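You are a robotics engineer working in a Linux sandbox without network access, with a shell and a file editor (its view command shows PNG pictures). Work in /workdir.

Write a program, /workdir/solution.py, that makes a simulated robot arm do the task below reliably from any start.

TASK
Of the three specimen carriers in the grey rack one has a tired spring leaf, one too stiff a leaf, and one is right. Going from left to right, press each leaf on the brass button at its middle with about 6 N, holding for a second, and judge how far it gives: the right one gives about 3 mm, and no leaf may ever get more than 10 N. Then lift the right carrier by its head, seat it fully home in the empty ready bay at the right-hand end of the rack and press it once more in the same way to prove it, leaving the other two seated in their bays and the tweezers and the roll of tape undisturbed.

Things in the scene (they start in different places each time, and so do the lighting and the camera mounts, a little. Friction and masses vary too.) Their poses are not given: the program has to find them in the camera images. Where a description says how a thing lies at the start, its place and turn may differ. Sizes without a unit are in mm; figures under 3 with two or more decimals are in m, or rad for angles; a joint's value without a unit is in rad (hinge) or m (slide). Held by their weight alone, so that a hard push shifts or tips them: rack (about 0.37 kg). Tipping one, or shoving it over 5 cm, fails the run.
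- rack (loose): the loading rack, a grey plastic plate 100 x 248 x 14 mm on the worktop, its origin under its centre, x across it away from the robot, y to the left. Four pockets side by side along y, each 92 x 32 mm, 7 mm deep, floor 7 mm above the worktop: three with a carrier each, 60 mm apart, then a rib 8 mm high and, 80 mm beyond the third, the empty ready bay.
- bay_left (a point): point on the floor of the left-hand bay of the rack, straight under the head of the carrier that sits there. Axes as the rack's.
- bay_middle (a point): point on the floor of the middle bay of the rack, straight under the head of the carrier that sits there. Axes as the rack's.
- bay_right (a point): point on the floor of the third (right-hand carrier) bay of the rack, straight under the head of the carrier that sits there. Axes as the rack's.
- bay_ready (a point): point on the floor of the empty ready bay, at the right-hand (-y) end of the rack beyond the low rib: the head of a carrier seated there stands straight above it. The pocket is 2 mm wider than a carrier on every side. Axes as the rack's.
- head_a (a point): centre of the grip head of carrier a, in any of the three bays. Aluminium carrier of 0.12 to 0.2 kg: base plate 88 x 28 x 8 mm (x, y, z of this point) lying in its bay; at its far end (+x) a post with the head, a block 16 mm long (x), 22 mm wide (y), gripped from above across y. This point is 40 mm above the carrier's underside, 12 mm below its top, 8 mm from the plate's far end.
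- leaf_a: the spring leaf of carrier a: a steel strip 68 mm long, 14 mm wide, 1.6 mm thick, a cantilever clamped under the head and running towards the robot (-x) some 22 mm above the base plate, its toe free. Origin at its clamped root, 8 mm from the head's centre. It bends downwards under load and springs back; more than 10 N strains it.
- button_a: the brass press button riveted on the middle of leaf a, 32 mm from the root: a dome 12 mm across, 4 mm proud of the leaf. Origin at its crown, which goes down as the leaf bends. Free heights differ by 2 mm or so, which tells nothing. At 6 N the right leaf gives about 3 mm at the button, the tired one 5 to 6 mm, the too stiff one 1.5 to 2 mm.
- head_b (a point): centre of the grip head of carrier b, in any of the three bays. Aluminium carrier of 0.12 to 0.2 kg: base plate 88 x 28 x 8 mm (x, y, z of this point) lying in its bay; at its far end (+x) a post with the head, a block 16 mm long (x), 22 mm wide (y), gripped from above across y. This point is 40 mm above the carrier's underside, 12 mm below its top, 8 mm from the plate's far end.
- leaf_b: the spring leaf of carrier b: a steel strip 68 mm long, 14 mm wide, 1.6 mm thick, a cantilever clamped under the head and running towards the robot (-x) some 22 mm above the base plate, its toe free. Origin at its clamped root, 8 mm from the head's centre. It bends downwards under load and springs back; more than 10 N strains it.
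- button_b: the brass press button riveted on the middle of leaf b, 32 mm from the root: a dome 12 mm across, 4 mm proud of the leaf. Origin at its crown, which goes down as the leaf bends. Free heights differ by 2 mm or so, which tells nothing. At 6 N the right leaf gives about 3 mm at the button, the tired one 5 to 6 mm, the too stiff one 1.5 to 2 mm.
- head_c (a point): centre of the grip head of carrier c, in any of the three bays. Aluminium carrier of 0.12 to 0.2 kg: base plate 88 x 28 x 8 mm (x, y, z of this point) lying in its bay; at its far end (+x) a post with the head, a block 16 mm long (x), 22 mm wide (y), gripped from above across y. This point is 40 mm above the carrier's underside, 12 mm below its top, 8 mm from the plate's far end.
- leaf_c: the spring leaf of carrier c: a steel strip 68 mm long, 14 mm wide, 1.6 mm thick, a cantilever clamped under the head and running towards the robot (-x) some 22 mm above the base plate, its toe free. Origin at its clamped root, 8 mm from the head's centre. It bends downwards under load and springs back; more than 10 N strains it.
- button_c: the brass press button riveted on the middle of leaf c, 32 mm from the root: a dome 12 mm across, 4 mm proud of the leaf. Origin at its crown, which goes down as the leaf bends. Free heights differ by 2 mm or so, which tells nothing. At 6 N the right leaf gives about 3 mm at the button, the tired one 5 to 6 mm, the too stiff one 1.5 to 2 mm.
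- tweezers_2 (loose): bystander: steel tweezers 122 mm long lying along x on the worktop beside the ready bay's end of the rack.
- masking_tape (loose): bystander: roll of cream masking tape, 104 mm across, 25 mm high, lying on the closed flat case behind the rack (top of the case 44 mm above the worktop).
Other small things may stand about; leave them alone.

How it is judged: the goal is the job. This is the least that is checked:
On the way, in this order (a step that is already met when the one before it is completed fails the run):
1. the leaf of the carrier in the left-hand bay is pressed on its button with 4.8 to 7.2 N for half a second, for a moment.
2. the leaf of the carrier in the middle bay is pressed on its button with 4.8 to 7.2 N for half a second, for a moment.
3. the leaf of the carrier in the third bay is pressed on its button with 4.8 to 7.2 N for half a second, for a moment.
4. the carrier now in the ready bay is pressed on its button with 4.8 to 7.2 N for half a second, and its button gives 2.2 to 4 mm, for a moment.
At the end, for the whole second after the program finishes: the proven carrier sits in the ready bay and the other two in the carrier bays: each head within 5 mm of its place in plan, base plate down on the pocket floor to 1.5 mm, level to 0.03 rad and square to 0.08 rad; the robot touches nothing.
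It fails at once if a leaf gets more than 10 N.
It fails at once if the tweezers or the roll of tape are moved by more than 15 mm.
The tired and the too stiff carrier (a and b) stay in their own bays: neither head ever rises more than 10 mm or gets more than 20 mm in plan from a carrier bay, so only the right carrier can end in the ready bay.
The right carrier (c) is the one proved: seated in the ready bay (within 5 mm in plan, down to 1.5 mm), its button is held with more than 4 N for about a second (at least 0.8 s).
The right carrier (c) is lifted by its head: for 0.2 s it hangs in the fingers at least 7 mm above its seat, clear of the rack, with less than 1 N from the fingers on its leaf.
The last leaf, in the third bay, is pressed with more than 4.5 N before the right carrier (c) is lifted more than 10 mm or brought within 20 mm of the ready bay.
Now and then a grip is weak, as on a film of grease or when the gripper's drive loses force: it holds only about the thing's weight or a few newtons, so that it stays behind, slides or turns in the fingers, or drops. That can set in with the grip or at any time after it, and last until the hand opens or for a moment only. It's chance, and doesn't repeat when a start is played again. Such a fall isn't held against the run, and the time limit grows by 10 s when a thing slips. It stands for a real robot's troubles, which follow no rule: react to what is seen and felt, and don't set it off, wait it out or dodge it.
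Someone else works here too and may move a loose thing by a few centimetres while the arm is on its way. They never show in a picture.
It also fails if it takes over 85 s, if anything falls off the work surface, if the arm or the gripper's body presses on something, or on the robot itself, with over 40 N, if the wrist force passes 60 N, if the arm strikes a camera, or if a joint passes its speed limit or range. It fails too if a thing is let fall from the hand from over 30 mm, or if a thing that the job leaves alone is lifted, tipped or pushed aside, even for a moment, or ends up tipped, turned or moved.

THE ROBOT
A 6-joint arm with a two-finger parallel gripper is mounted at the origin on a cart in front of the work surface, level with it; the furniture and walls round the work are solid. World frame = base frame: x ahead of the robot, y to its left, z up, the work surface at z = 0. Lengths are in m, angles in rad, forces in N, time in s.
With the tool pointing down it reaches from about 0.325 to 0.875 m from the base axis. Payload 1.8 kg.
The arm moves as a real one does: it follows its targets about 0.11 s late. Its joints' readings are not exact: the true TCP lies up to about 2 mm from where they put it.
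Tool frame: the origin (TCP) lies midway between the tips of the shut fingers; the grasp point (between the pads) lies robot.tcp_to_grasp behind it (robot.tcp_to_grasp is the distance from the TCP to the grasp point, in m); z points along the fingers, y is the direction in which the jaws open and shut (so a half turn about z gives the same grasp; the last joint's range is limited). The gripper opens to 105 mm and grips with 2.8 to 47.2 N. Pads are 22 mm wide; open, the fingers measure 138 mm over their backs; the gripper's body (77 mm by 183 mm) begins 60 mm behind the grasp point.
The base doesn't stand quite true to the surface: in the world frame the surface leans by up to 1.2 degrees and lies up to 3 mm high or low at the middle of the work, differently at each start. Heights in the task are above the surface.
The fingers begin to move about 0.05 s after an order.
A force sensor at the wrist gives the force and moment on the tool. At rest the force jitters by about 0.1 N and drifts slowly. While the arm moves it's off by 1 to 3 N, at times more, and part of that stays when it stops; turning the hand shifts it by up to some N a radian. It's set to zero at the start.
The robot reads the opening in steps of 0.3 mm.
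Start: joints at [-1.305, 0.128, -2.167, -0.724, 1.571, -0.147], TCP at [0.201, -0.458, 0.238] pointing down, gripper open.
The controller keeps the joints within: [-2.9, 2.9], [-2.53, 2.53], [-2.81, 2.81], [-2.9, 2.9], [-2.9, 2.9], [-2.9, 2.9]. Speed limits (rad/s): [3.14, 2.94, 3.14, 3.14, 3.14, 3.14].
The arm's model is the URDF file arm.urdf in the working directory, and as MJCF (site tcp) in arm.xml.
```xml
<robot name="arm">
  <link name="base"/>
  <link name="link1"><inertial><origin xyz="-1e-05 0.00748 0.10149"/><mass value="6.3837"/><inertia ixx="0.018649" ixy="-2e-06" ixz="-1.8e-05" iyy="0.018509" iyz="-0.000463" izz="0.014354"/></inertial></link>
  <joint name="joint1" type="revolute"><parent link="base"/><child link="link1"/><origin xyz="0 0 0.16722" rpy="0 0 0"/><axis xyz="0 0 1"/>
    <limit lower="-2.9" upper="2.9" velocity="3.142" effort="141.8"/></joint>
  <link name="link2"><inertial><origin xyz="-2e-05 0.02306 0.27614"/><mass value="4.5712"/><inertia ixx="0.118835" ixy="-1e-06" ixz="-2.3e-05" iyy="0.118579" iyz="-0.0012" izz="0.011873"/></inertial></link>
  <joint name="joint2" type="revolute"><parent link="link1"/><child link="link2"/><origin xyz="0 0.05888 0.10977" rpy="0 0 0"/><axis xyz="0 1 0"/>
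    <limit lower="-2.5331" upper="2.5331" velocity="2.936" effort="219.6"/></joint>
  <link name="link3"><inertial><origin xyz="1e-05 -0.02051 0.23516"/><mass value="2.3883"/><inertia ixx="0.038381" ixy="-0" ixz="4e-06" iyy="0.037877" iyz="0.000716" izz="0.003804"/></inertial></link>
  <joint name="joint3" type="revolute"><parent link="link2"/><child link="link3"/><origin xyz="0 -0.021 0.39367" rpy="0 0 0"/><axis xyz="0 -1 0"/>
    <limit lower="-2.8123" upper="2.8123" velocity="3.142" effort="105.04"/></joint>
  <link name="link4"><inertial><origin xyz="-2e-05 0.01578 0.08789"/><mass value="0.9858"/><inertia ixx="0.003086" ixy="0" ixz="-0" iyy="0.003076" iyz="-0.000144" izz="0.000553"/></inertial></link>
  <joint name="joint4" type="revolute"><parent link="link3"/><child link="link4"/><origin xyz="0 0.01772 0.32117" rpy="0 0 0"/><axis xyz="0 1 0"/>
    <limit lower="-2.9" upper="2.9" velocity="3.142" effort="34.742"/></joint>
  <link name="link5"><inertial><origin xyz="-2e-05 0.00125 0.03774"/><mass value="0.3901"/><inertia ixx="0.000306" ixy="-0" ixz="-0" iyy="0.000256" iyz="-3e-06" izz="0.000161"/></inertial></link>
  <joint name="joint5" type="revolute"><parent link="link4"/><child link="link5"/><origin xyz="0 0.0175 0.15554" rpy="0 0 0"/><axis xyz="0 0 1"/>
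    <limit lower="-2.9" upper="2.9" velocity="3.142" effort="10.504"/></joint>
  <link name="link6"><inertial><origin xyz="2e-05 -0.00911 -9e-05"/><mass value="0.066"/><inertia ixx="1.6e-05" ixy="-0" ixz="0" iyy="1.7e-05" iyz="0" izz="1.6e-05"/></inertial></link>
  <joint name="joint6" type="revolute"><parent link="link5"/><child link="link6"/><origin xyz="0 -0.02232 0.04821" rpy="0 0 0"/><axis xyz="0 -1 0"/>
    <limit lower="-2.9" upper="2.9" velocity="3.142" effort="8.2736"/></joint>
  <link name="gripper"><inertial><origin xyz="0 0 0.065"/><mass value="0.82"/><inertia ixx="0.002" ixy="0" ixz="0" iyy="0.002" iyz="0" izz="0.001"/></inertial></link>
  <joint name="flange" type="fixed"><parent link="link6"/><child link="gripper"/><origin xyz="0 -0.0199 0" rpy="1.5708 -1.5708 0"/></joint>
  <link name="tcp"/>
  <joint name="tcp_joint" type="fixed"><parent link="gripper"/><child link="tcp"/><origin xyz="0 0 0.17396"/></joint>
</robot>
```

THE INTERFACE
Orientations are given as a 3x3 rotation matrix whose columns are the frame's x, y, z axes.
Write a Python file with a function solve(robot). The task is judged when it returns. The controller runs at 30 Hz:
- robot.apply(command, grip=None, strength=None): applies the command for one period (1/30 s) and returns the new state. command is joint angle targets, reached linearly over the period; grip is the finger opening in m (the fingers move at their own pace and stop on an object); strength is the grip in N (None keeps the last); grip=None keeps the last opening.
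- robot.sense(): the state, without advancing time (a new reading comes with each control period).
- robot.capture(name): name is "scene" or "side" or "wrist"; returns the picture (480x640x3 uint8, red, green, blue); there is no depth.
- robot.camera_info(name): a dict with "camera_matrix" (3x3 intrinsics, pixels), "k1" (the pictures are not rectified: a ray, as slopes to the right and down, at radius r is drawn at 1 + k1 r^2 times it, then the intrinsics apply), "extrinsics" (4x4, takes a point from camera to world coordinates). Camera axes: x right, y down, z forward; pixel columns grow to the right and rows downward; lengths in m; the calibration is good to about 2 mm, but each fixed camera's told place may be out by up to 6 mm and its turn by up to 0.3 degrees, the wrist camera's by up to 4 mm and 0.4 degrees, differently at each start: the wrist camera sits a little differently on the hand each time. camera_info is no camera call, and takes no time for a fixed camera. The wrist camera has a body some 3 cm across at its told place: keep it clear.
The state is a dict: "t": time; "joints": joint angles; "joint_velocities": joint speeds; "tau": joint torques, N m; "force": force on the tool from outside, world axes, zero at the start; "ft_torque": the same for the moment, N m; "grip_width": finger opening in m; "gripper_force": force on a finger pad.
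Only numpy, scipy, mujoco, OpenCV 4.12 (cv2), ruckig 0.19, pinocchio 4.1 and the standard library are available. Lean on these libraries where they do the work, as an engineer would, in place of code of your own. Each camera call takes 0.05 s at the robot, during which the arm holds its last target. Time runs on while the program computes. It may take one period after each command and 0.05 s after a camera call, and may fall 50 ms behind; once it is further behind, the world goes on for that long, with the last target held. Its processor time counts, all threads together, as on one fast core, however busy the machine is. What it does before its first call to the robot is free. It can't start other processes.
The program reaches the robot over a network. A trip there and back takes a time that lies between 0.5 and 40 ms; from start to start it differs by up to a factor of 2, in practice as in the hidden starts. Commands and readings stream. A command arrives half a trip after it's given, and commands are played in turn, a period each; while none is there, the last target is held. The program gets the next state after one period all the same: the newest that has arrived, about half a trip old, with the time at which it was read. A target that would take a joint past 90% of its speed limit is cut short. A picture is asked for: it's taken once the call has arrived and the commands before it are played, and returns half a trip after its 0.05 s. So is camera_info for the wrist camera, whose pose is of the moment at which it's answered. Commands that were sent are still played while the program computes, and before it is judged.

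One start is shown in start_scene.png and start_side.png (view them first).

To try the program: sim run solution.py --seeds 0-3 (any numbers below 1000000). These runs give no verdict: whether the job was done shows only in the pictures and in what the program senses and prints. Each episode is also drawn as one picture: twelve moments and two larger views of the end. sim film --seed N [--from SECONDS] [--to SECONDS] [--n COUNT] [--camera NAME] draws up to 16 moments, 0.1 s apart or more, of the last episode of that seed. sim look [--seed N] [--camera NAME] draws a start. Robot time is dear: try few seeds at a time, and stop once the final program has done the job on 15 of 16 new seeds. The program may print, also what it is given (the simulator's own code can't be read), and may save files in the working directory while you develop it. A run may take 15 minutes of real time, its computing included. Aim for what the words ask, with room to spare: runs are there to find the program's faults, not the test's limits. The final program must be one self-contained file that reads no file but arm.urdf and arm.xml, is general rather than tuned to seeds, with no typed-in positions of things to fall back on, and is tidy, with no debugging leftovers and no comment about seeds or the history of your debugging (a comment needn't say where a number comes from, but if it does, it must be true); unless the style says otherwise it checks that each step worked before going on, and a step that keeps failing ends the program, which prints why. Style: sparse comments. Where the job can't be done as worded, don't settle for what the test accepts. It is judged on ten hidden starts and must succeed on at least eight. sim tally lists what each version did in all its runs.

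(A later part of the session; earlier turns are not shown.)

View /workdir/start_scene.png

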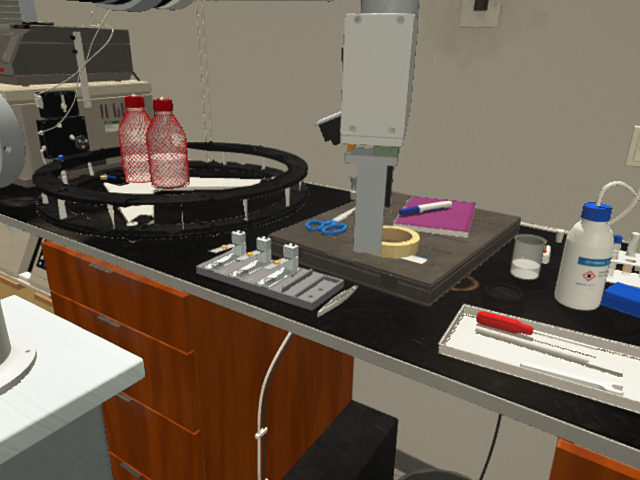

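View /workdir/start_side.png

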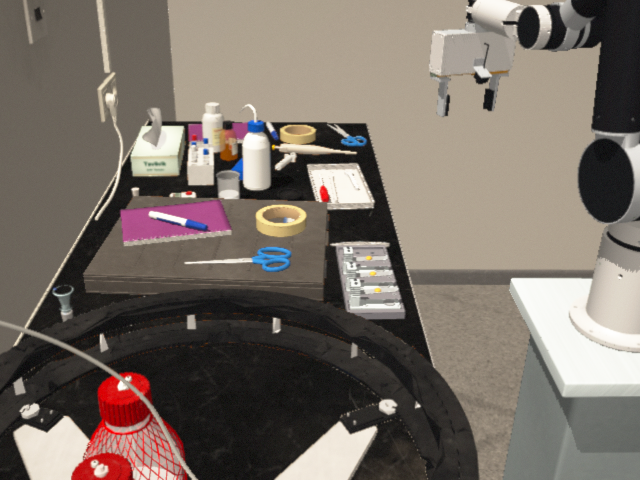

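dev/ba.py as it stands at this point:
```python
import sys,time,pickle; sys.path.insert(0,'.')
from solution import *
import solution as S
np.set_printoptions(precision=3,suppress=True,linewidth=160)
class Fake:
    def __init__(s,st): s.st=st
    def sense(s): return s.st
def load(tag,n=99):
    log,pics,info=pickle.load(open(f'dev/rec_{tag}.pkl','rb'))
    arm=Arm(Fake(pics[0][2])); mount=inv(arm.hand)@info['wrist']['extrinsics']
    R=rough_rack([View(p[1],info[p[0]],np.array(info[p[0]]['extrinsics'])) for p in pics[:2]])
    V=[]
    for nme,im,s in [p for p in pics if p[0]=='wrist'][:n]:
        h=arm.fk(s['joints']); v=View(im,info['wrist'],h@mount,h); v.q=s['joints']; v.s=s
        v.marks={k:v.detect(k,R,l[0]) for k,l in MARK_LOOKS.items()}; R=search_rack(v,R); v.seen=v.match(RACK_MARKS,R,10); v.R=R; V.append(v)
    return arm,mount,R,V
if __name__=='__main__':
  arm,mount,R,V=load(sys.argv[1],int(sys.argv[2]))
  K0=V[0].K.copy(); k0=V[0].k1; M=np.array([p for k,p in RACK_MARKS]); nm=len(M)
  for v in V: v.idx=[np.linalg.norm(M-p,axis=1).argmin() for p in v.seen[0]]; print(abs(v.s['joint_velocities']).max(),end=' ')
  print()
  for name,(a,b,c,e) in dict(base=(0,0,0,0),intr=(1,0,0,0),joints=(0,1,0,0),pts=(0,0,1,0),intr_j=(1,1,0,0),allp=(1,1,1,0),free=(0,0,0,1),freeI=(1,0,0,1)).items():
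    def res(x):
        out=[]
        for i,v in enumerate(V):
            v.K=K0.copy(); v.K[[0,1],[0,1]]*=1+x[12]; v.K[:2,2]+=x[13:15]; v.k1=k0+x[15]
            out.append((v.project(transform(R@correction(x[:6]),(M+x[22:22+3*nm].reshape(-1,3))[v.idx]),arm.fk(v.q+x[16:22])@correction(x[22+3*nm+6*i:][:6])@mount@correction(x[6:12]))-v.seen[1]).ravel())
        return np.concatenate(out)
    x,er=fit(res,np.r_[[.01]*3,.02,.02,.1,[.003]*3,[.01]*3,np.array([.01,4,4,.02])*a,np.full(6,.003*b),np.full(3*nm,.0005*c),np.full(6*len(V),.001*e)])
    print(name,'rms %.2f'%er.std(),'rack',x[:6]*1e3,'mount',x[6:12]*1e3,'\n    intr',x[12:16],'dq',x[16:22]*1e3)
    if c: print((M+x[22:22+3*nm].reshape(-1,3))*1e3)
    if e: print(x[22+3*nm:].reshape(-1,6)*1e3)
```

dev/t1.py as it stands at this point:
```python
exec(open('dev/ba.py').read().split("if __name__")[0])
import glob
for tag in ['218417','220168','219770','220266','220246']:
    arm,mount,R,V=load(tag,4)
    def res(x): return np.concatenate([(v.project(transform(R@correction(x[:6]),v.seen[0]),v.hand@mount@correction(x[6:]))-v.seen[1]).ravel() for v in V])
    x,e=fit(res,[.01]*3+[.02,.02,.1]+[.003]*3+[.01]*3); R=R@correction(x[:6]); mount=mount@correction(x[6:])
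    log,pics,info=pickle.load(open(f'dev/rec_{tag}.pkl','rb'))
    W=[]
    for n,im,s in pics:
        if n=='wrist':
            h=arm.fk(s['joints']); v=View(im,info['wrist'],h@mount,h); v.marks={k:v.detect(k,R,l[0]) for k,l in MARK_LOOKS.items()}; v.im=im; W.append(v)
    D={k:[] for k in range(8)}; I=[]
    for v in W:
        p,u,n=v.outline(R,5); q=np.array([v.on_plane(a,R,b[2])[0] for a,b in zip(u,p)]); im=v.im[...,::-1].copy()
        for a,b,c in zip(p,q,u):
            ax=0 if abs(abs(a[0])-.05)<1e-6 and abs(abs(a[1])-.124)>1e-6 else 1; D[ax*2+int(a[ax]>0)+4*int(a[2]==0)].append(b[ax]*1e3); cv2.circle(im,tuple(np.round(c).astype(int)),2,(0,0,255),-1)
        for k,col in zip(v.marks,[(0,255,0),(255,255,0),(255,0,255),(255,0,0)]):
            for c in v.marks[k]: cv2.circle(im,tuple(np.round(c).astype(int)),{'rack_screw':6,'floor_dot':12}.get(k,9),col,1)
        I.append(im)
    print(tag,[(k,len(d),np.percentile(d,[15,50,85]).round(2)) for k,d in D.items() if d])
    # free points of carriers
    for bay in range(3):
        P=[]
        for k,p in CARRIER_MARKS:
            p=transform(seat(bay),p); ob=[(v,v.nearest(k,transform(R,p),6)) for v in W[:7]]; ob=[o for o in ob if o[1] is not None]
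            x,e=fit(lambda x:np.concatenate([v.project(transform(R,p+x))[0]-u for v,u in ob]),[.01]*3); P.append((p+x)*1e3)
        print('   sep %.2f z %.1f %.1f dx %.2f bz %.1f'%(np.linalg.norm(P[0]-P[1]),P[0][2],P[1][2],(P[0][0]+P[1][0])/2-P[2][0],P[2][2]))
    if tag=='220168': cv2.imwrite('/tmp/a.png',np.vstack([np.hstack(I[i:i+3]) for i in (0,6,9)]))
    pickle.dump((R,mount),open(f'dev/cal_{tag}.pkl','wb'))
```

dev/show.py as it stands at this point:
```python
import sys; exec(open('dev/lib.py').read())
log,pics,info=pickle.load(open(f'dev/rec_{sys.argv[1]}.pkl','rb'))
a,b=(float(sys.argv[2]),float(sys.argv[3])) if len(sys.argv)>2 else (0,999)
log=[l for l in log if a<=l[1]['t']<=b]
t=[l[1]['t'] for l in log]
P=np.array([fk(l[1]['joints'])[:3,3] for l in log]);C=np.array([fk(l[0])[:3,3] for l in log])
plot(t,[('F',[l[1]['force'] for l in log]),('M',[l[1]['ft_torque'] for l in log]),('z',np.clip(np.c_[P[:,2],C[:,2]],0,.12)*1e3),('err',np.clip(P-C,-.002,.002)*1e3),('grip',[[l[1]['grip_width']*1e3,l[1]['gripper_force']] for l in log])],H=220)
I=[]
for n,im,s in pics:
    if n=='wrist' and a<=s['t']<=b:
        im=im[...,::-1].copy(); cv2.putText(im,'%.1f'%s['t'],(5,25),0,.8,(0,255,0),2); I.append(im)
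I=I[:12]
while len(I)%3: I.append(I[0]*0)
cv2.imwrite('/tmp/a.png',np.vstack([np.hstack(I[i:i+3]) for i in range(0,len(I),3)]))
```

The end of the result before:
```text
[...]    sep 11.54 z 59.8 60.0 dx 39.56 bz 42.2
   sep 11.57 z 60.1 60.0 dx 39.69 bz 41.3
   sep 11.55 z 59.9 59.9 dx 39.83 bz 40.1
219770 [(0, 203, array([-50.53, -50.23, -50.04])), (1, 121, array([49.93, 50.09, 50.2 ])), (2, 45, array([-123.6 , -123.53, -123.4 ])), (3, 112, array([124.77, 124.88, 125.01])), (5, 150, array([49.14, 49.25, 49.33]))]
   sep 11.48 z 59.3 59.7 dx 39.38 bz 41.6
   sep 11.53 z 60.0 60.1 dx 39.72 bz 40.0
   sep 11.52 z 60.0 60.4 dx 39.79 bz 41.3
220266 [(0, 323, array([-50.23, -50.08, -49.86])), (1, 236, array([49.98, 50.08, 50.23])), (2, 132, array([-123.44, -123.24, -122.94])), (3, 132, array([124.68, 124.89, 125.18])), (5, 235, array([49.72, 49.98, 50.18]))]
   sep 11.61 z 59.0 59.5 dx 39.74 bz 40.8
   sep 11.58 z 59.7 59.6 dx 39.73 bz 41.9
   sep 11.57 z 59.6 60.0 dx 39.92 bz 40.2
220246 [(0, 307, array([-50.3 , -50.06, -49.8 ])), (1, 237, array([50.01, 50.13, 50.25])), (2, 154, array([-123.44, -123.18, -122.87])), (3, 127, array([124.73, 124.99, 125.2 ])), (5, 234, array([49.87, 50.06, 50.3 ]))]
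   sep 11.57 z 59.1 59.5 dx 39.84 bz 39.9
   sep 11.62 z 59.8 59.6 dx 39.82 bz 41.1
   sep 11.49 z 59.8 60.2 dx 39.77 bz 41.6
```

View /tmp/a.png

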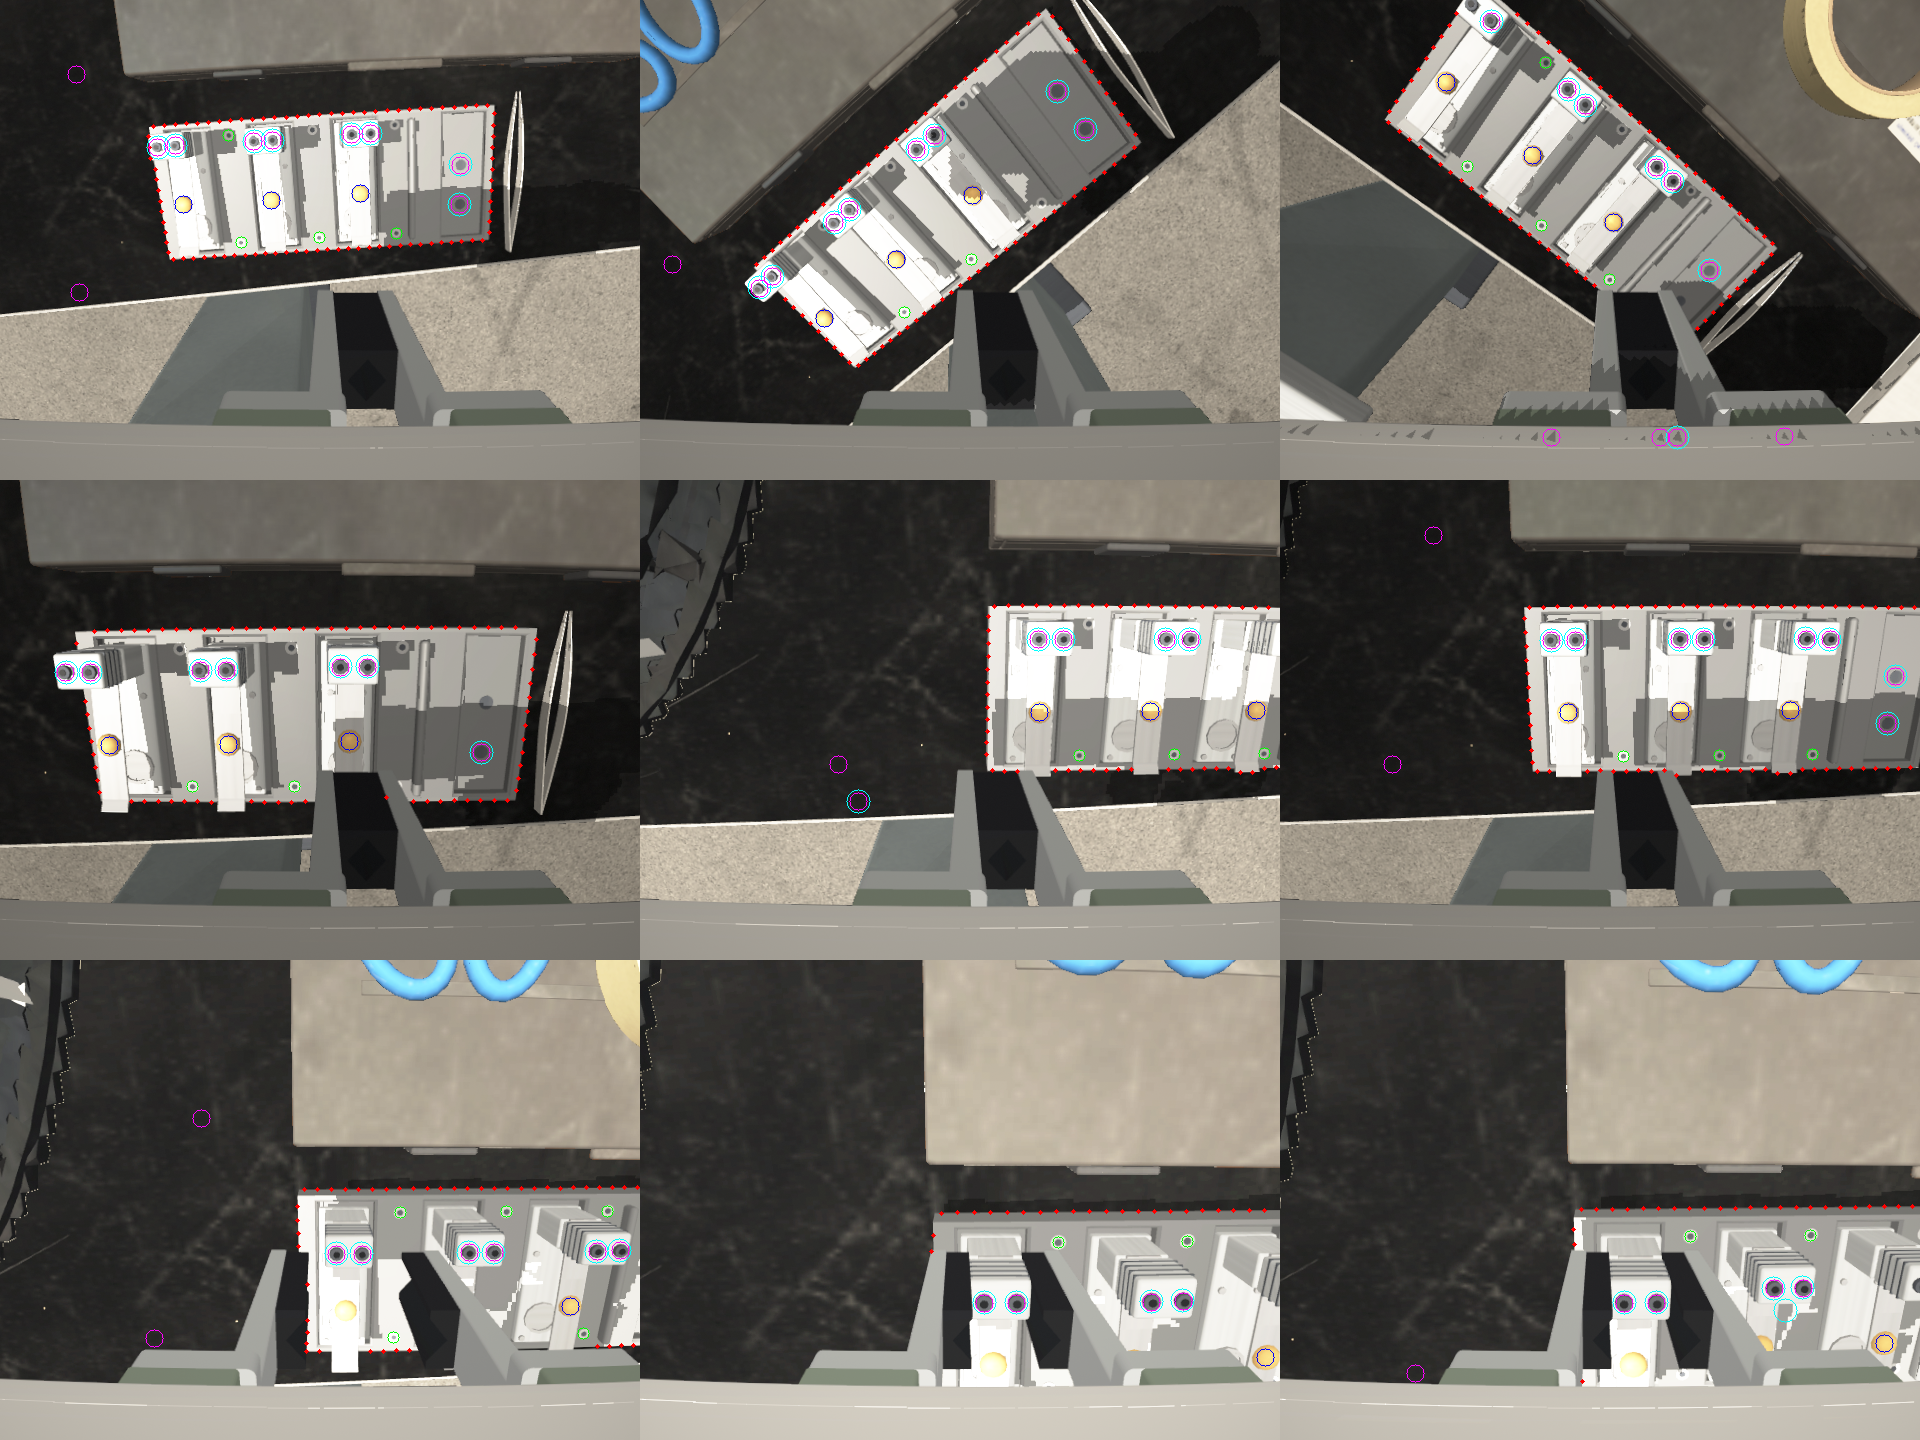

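```bash
cd /workdir; cat > dev/t2.py <<'E'
exec(open('dev/ba.py').read().split("if __name__")[0])
out=[];rows=[]
for tag in ['218417','220168','219770','220266','220246']:
    log,pics,info=pickle.load(open(f'dev/rec_{tag}.pkl','rb')); R,mount=pickle.load(open(f'dev/cal_{tag}.pkl','rb')); arm=Arm(Fake(pics[0][2]))
    R=R@pose(y=.0009)
    W=[(im,View(im,info['wrist'],arm.fk(s['joints'])@mount)) for n,im,s in pics if n=='wrist']
    im,v=W[1]; X,Y=np.meshgrid(np.arange(.055,-.055,-1.25e-4),np.arange(-.08,-.128,-1.25e-4),indexing='ij')
    row=[]
    for z in (.014,):
        uv=v.project(transform(R,np.c_[X.ravel(),Y.ravel(),0*X.ravel()+z])).reshape(*X.shape,2).astype(np.float32); o=cv2.remap(im[...,::-1],uv,None,cv2.INTER_CUBIC)
        for x in (-.046,.046):
            for y in (-.103-.016,-.103+.016): cv2.drawMarker(o,(int((-.08-y)/1.25e-4),int((.055-x)/1.25e-4)),(0,0,255),0,30)
        out.append(o)
    r=[]
    for im,v in W:
        c=im[370:435,320:385].astype(float); b=(c[...,0]-c[...,2])/(c[...,0]+c[...,2]+20)
        if b[20:45,20:45].mean()>.08: r.append(np.vstack([c[...,::-1],np.clip(np.dstack([b]*3)*600,0,255)]).astype(np.uint8)); print(tag,c[35,33],c[5,33],np.median(v.brass))
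    rows+=r
cv2.imwrite('/tmp/a.png',np.hstack(out)); cv2.imwrite('/tmp/b.png',cv2.resize(np.hstack(rows),None,fx=2.5,fy=2.5))
E
python3 dev/t2.py
```

View /tmp/a.png

View /tmp/b.png

```text
218417 [230. 179. 108.] [219. 214. 202.] 0.037558686
218417 [175. 130.  77.] [161. 157. 149.] 0.065868266
218417 [163. 152. 133.] [150. 140. 123.] 0.054131053
218417 [205. 190. 168.] [196. 182. 161.] 0.054545455
220168 [255. 255. 237.] [255. 255. 255.] 0.03508772
220168 [255. 255. 232.] [255. 255. 255.] 0.032967035
220168 [251. 224. 130.] [226. 222. 214.] 0.041474655
220266 [177. 172. 164.] [204. 195. 196.] 0.01923077
220266 [171. 165. 157.] [204. 195. 196.] 0.01923077
220266 [119. 115. 109.] [142. 135. 136.] 0.012987013
220246 [145. 141. 131.] [207. 195. 190.] 0.025641026
220246 [141. 136. 126.] [201. 189. 184.] 0.027484143
220246 [89. 85. 79.] [128. 119. 117.] 0.032258064
```

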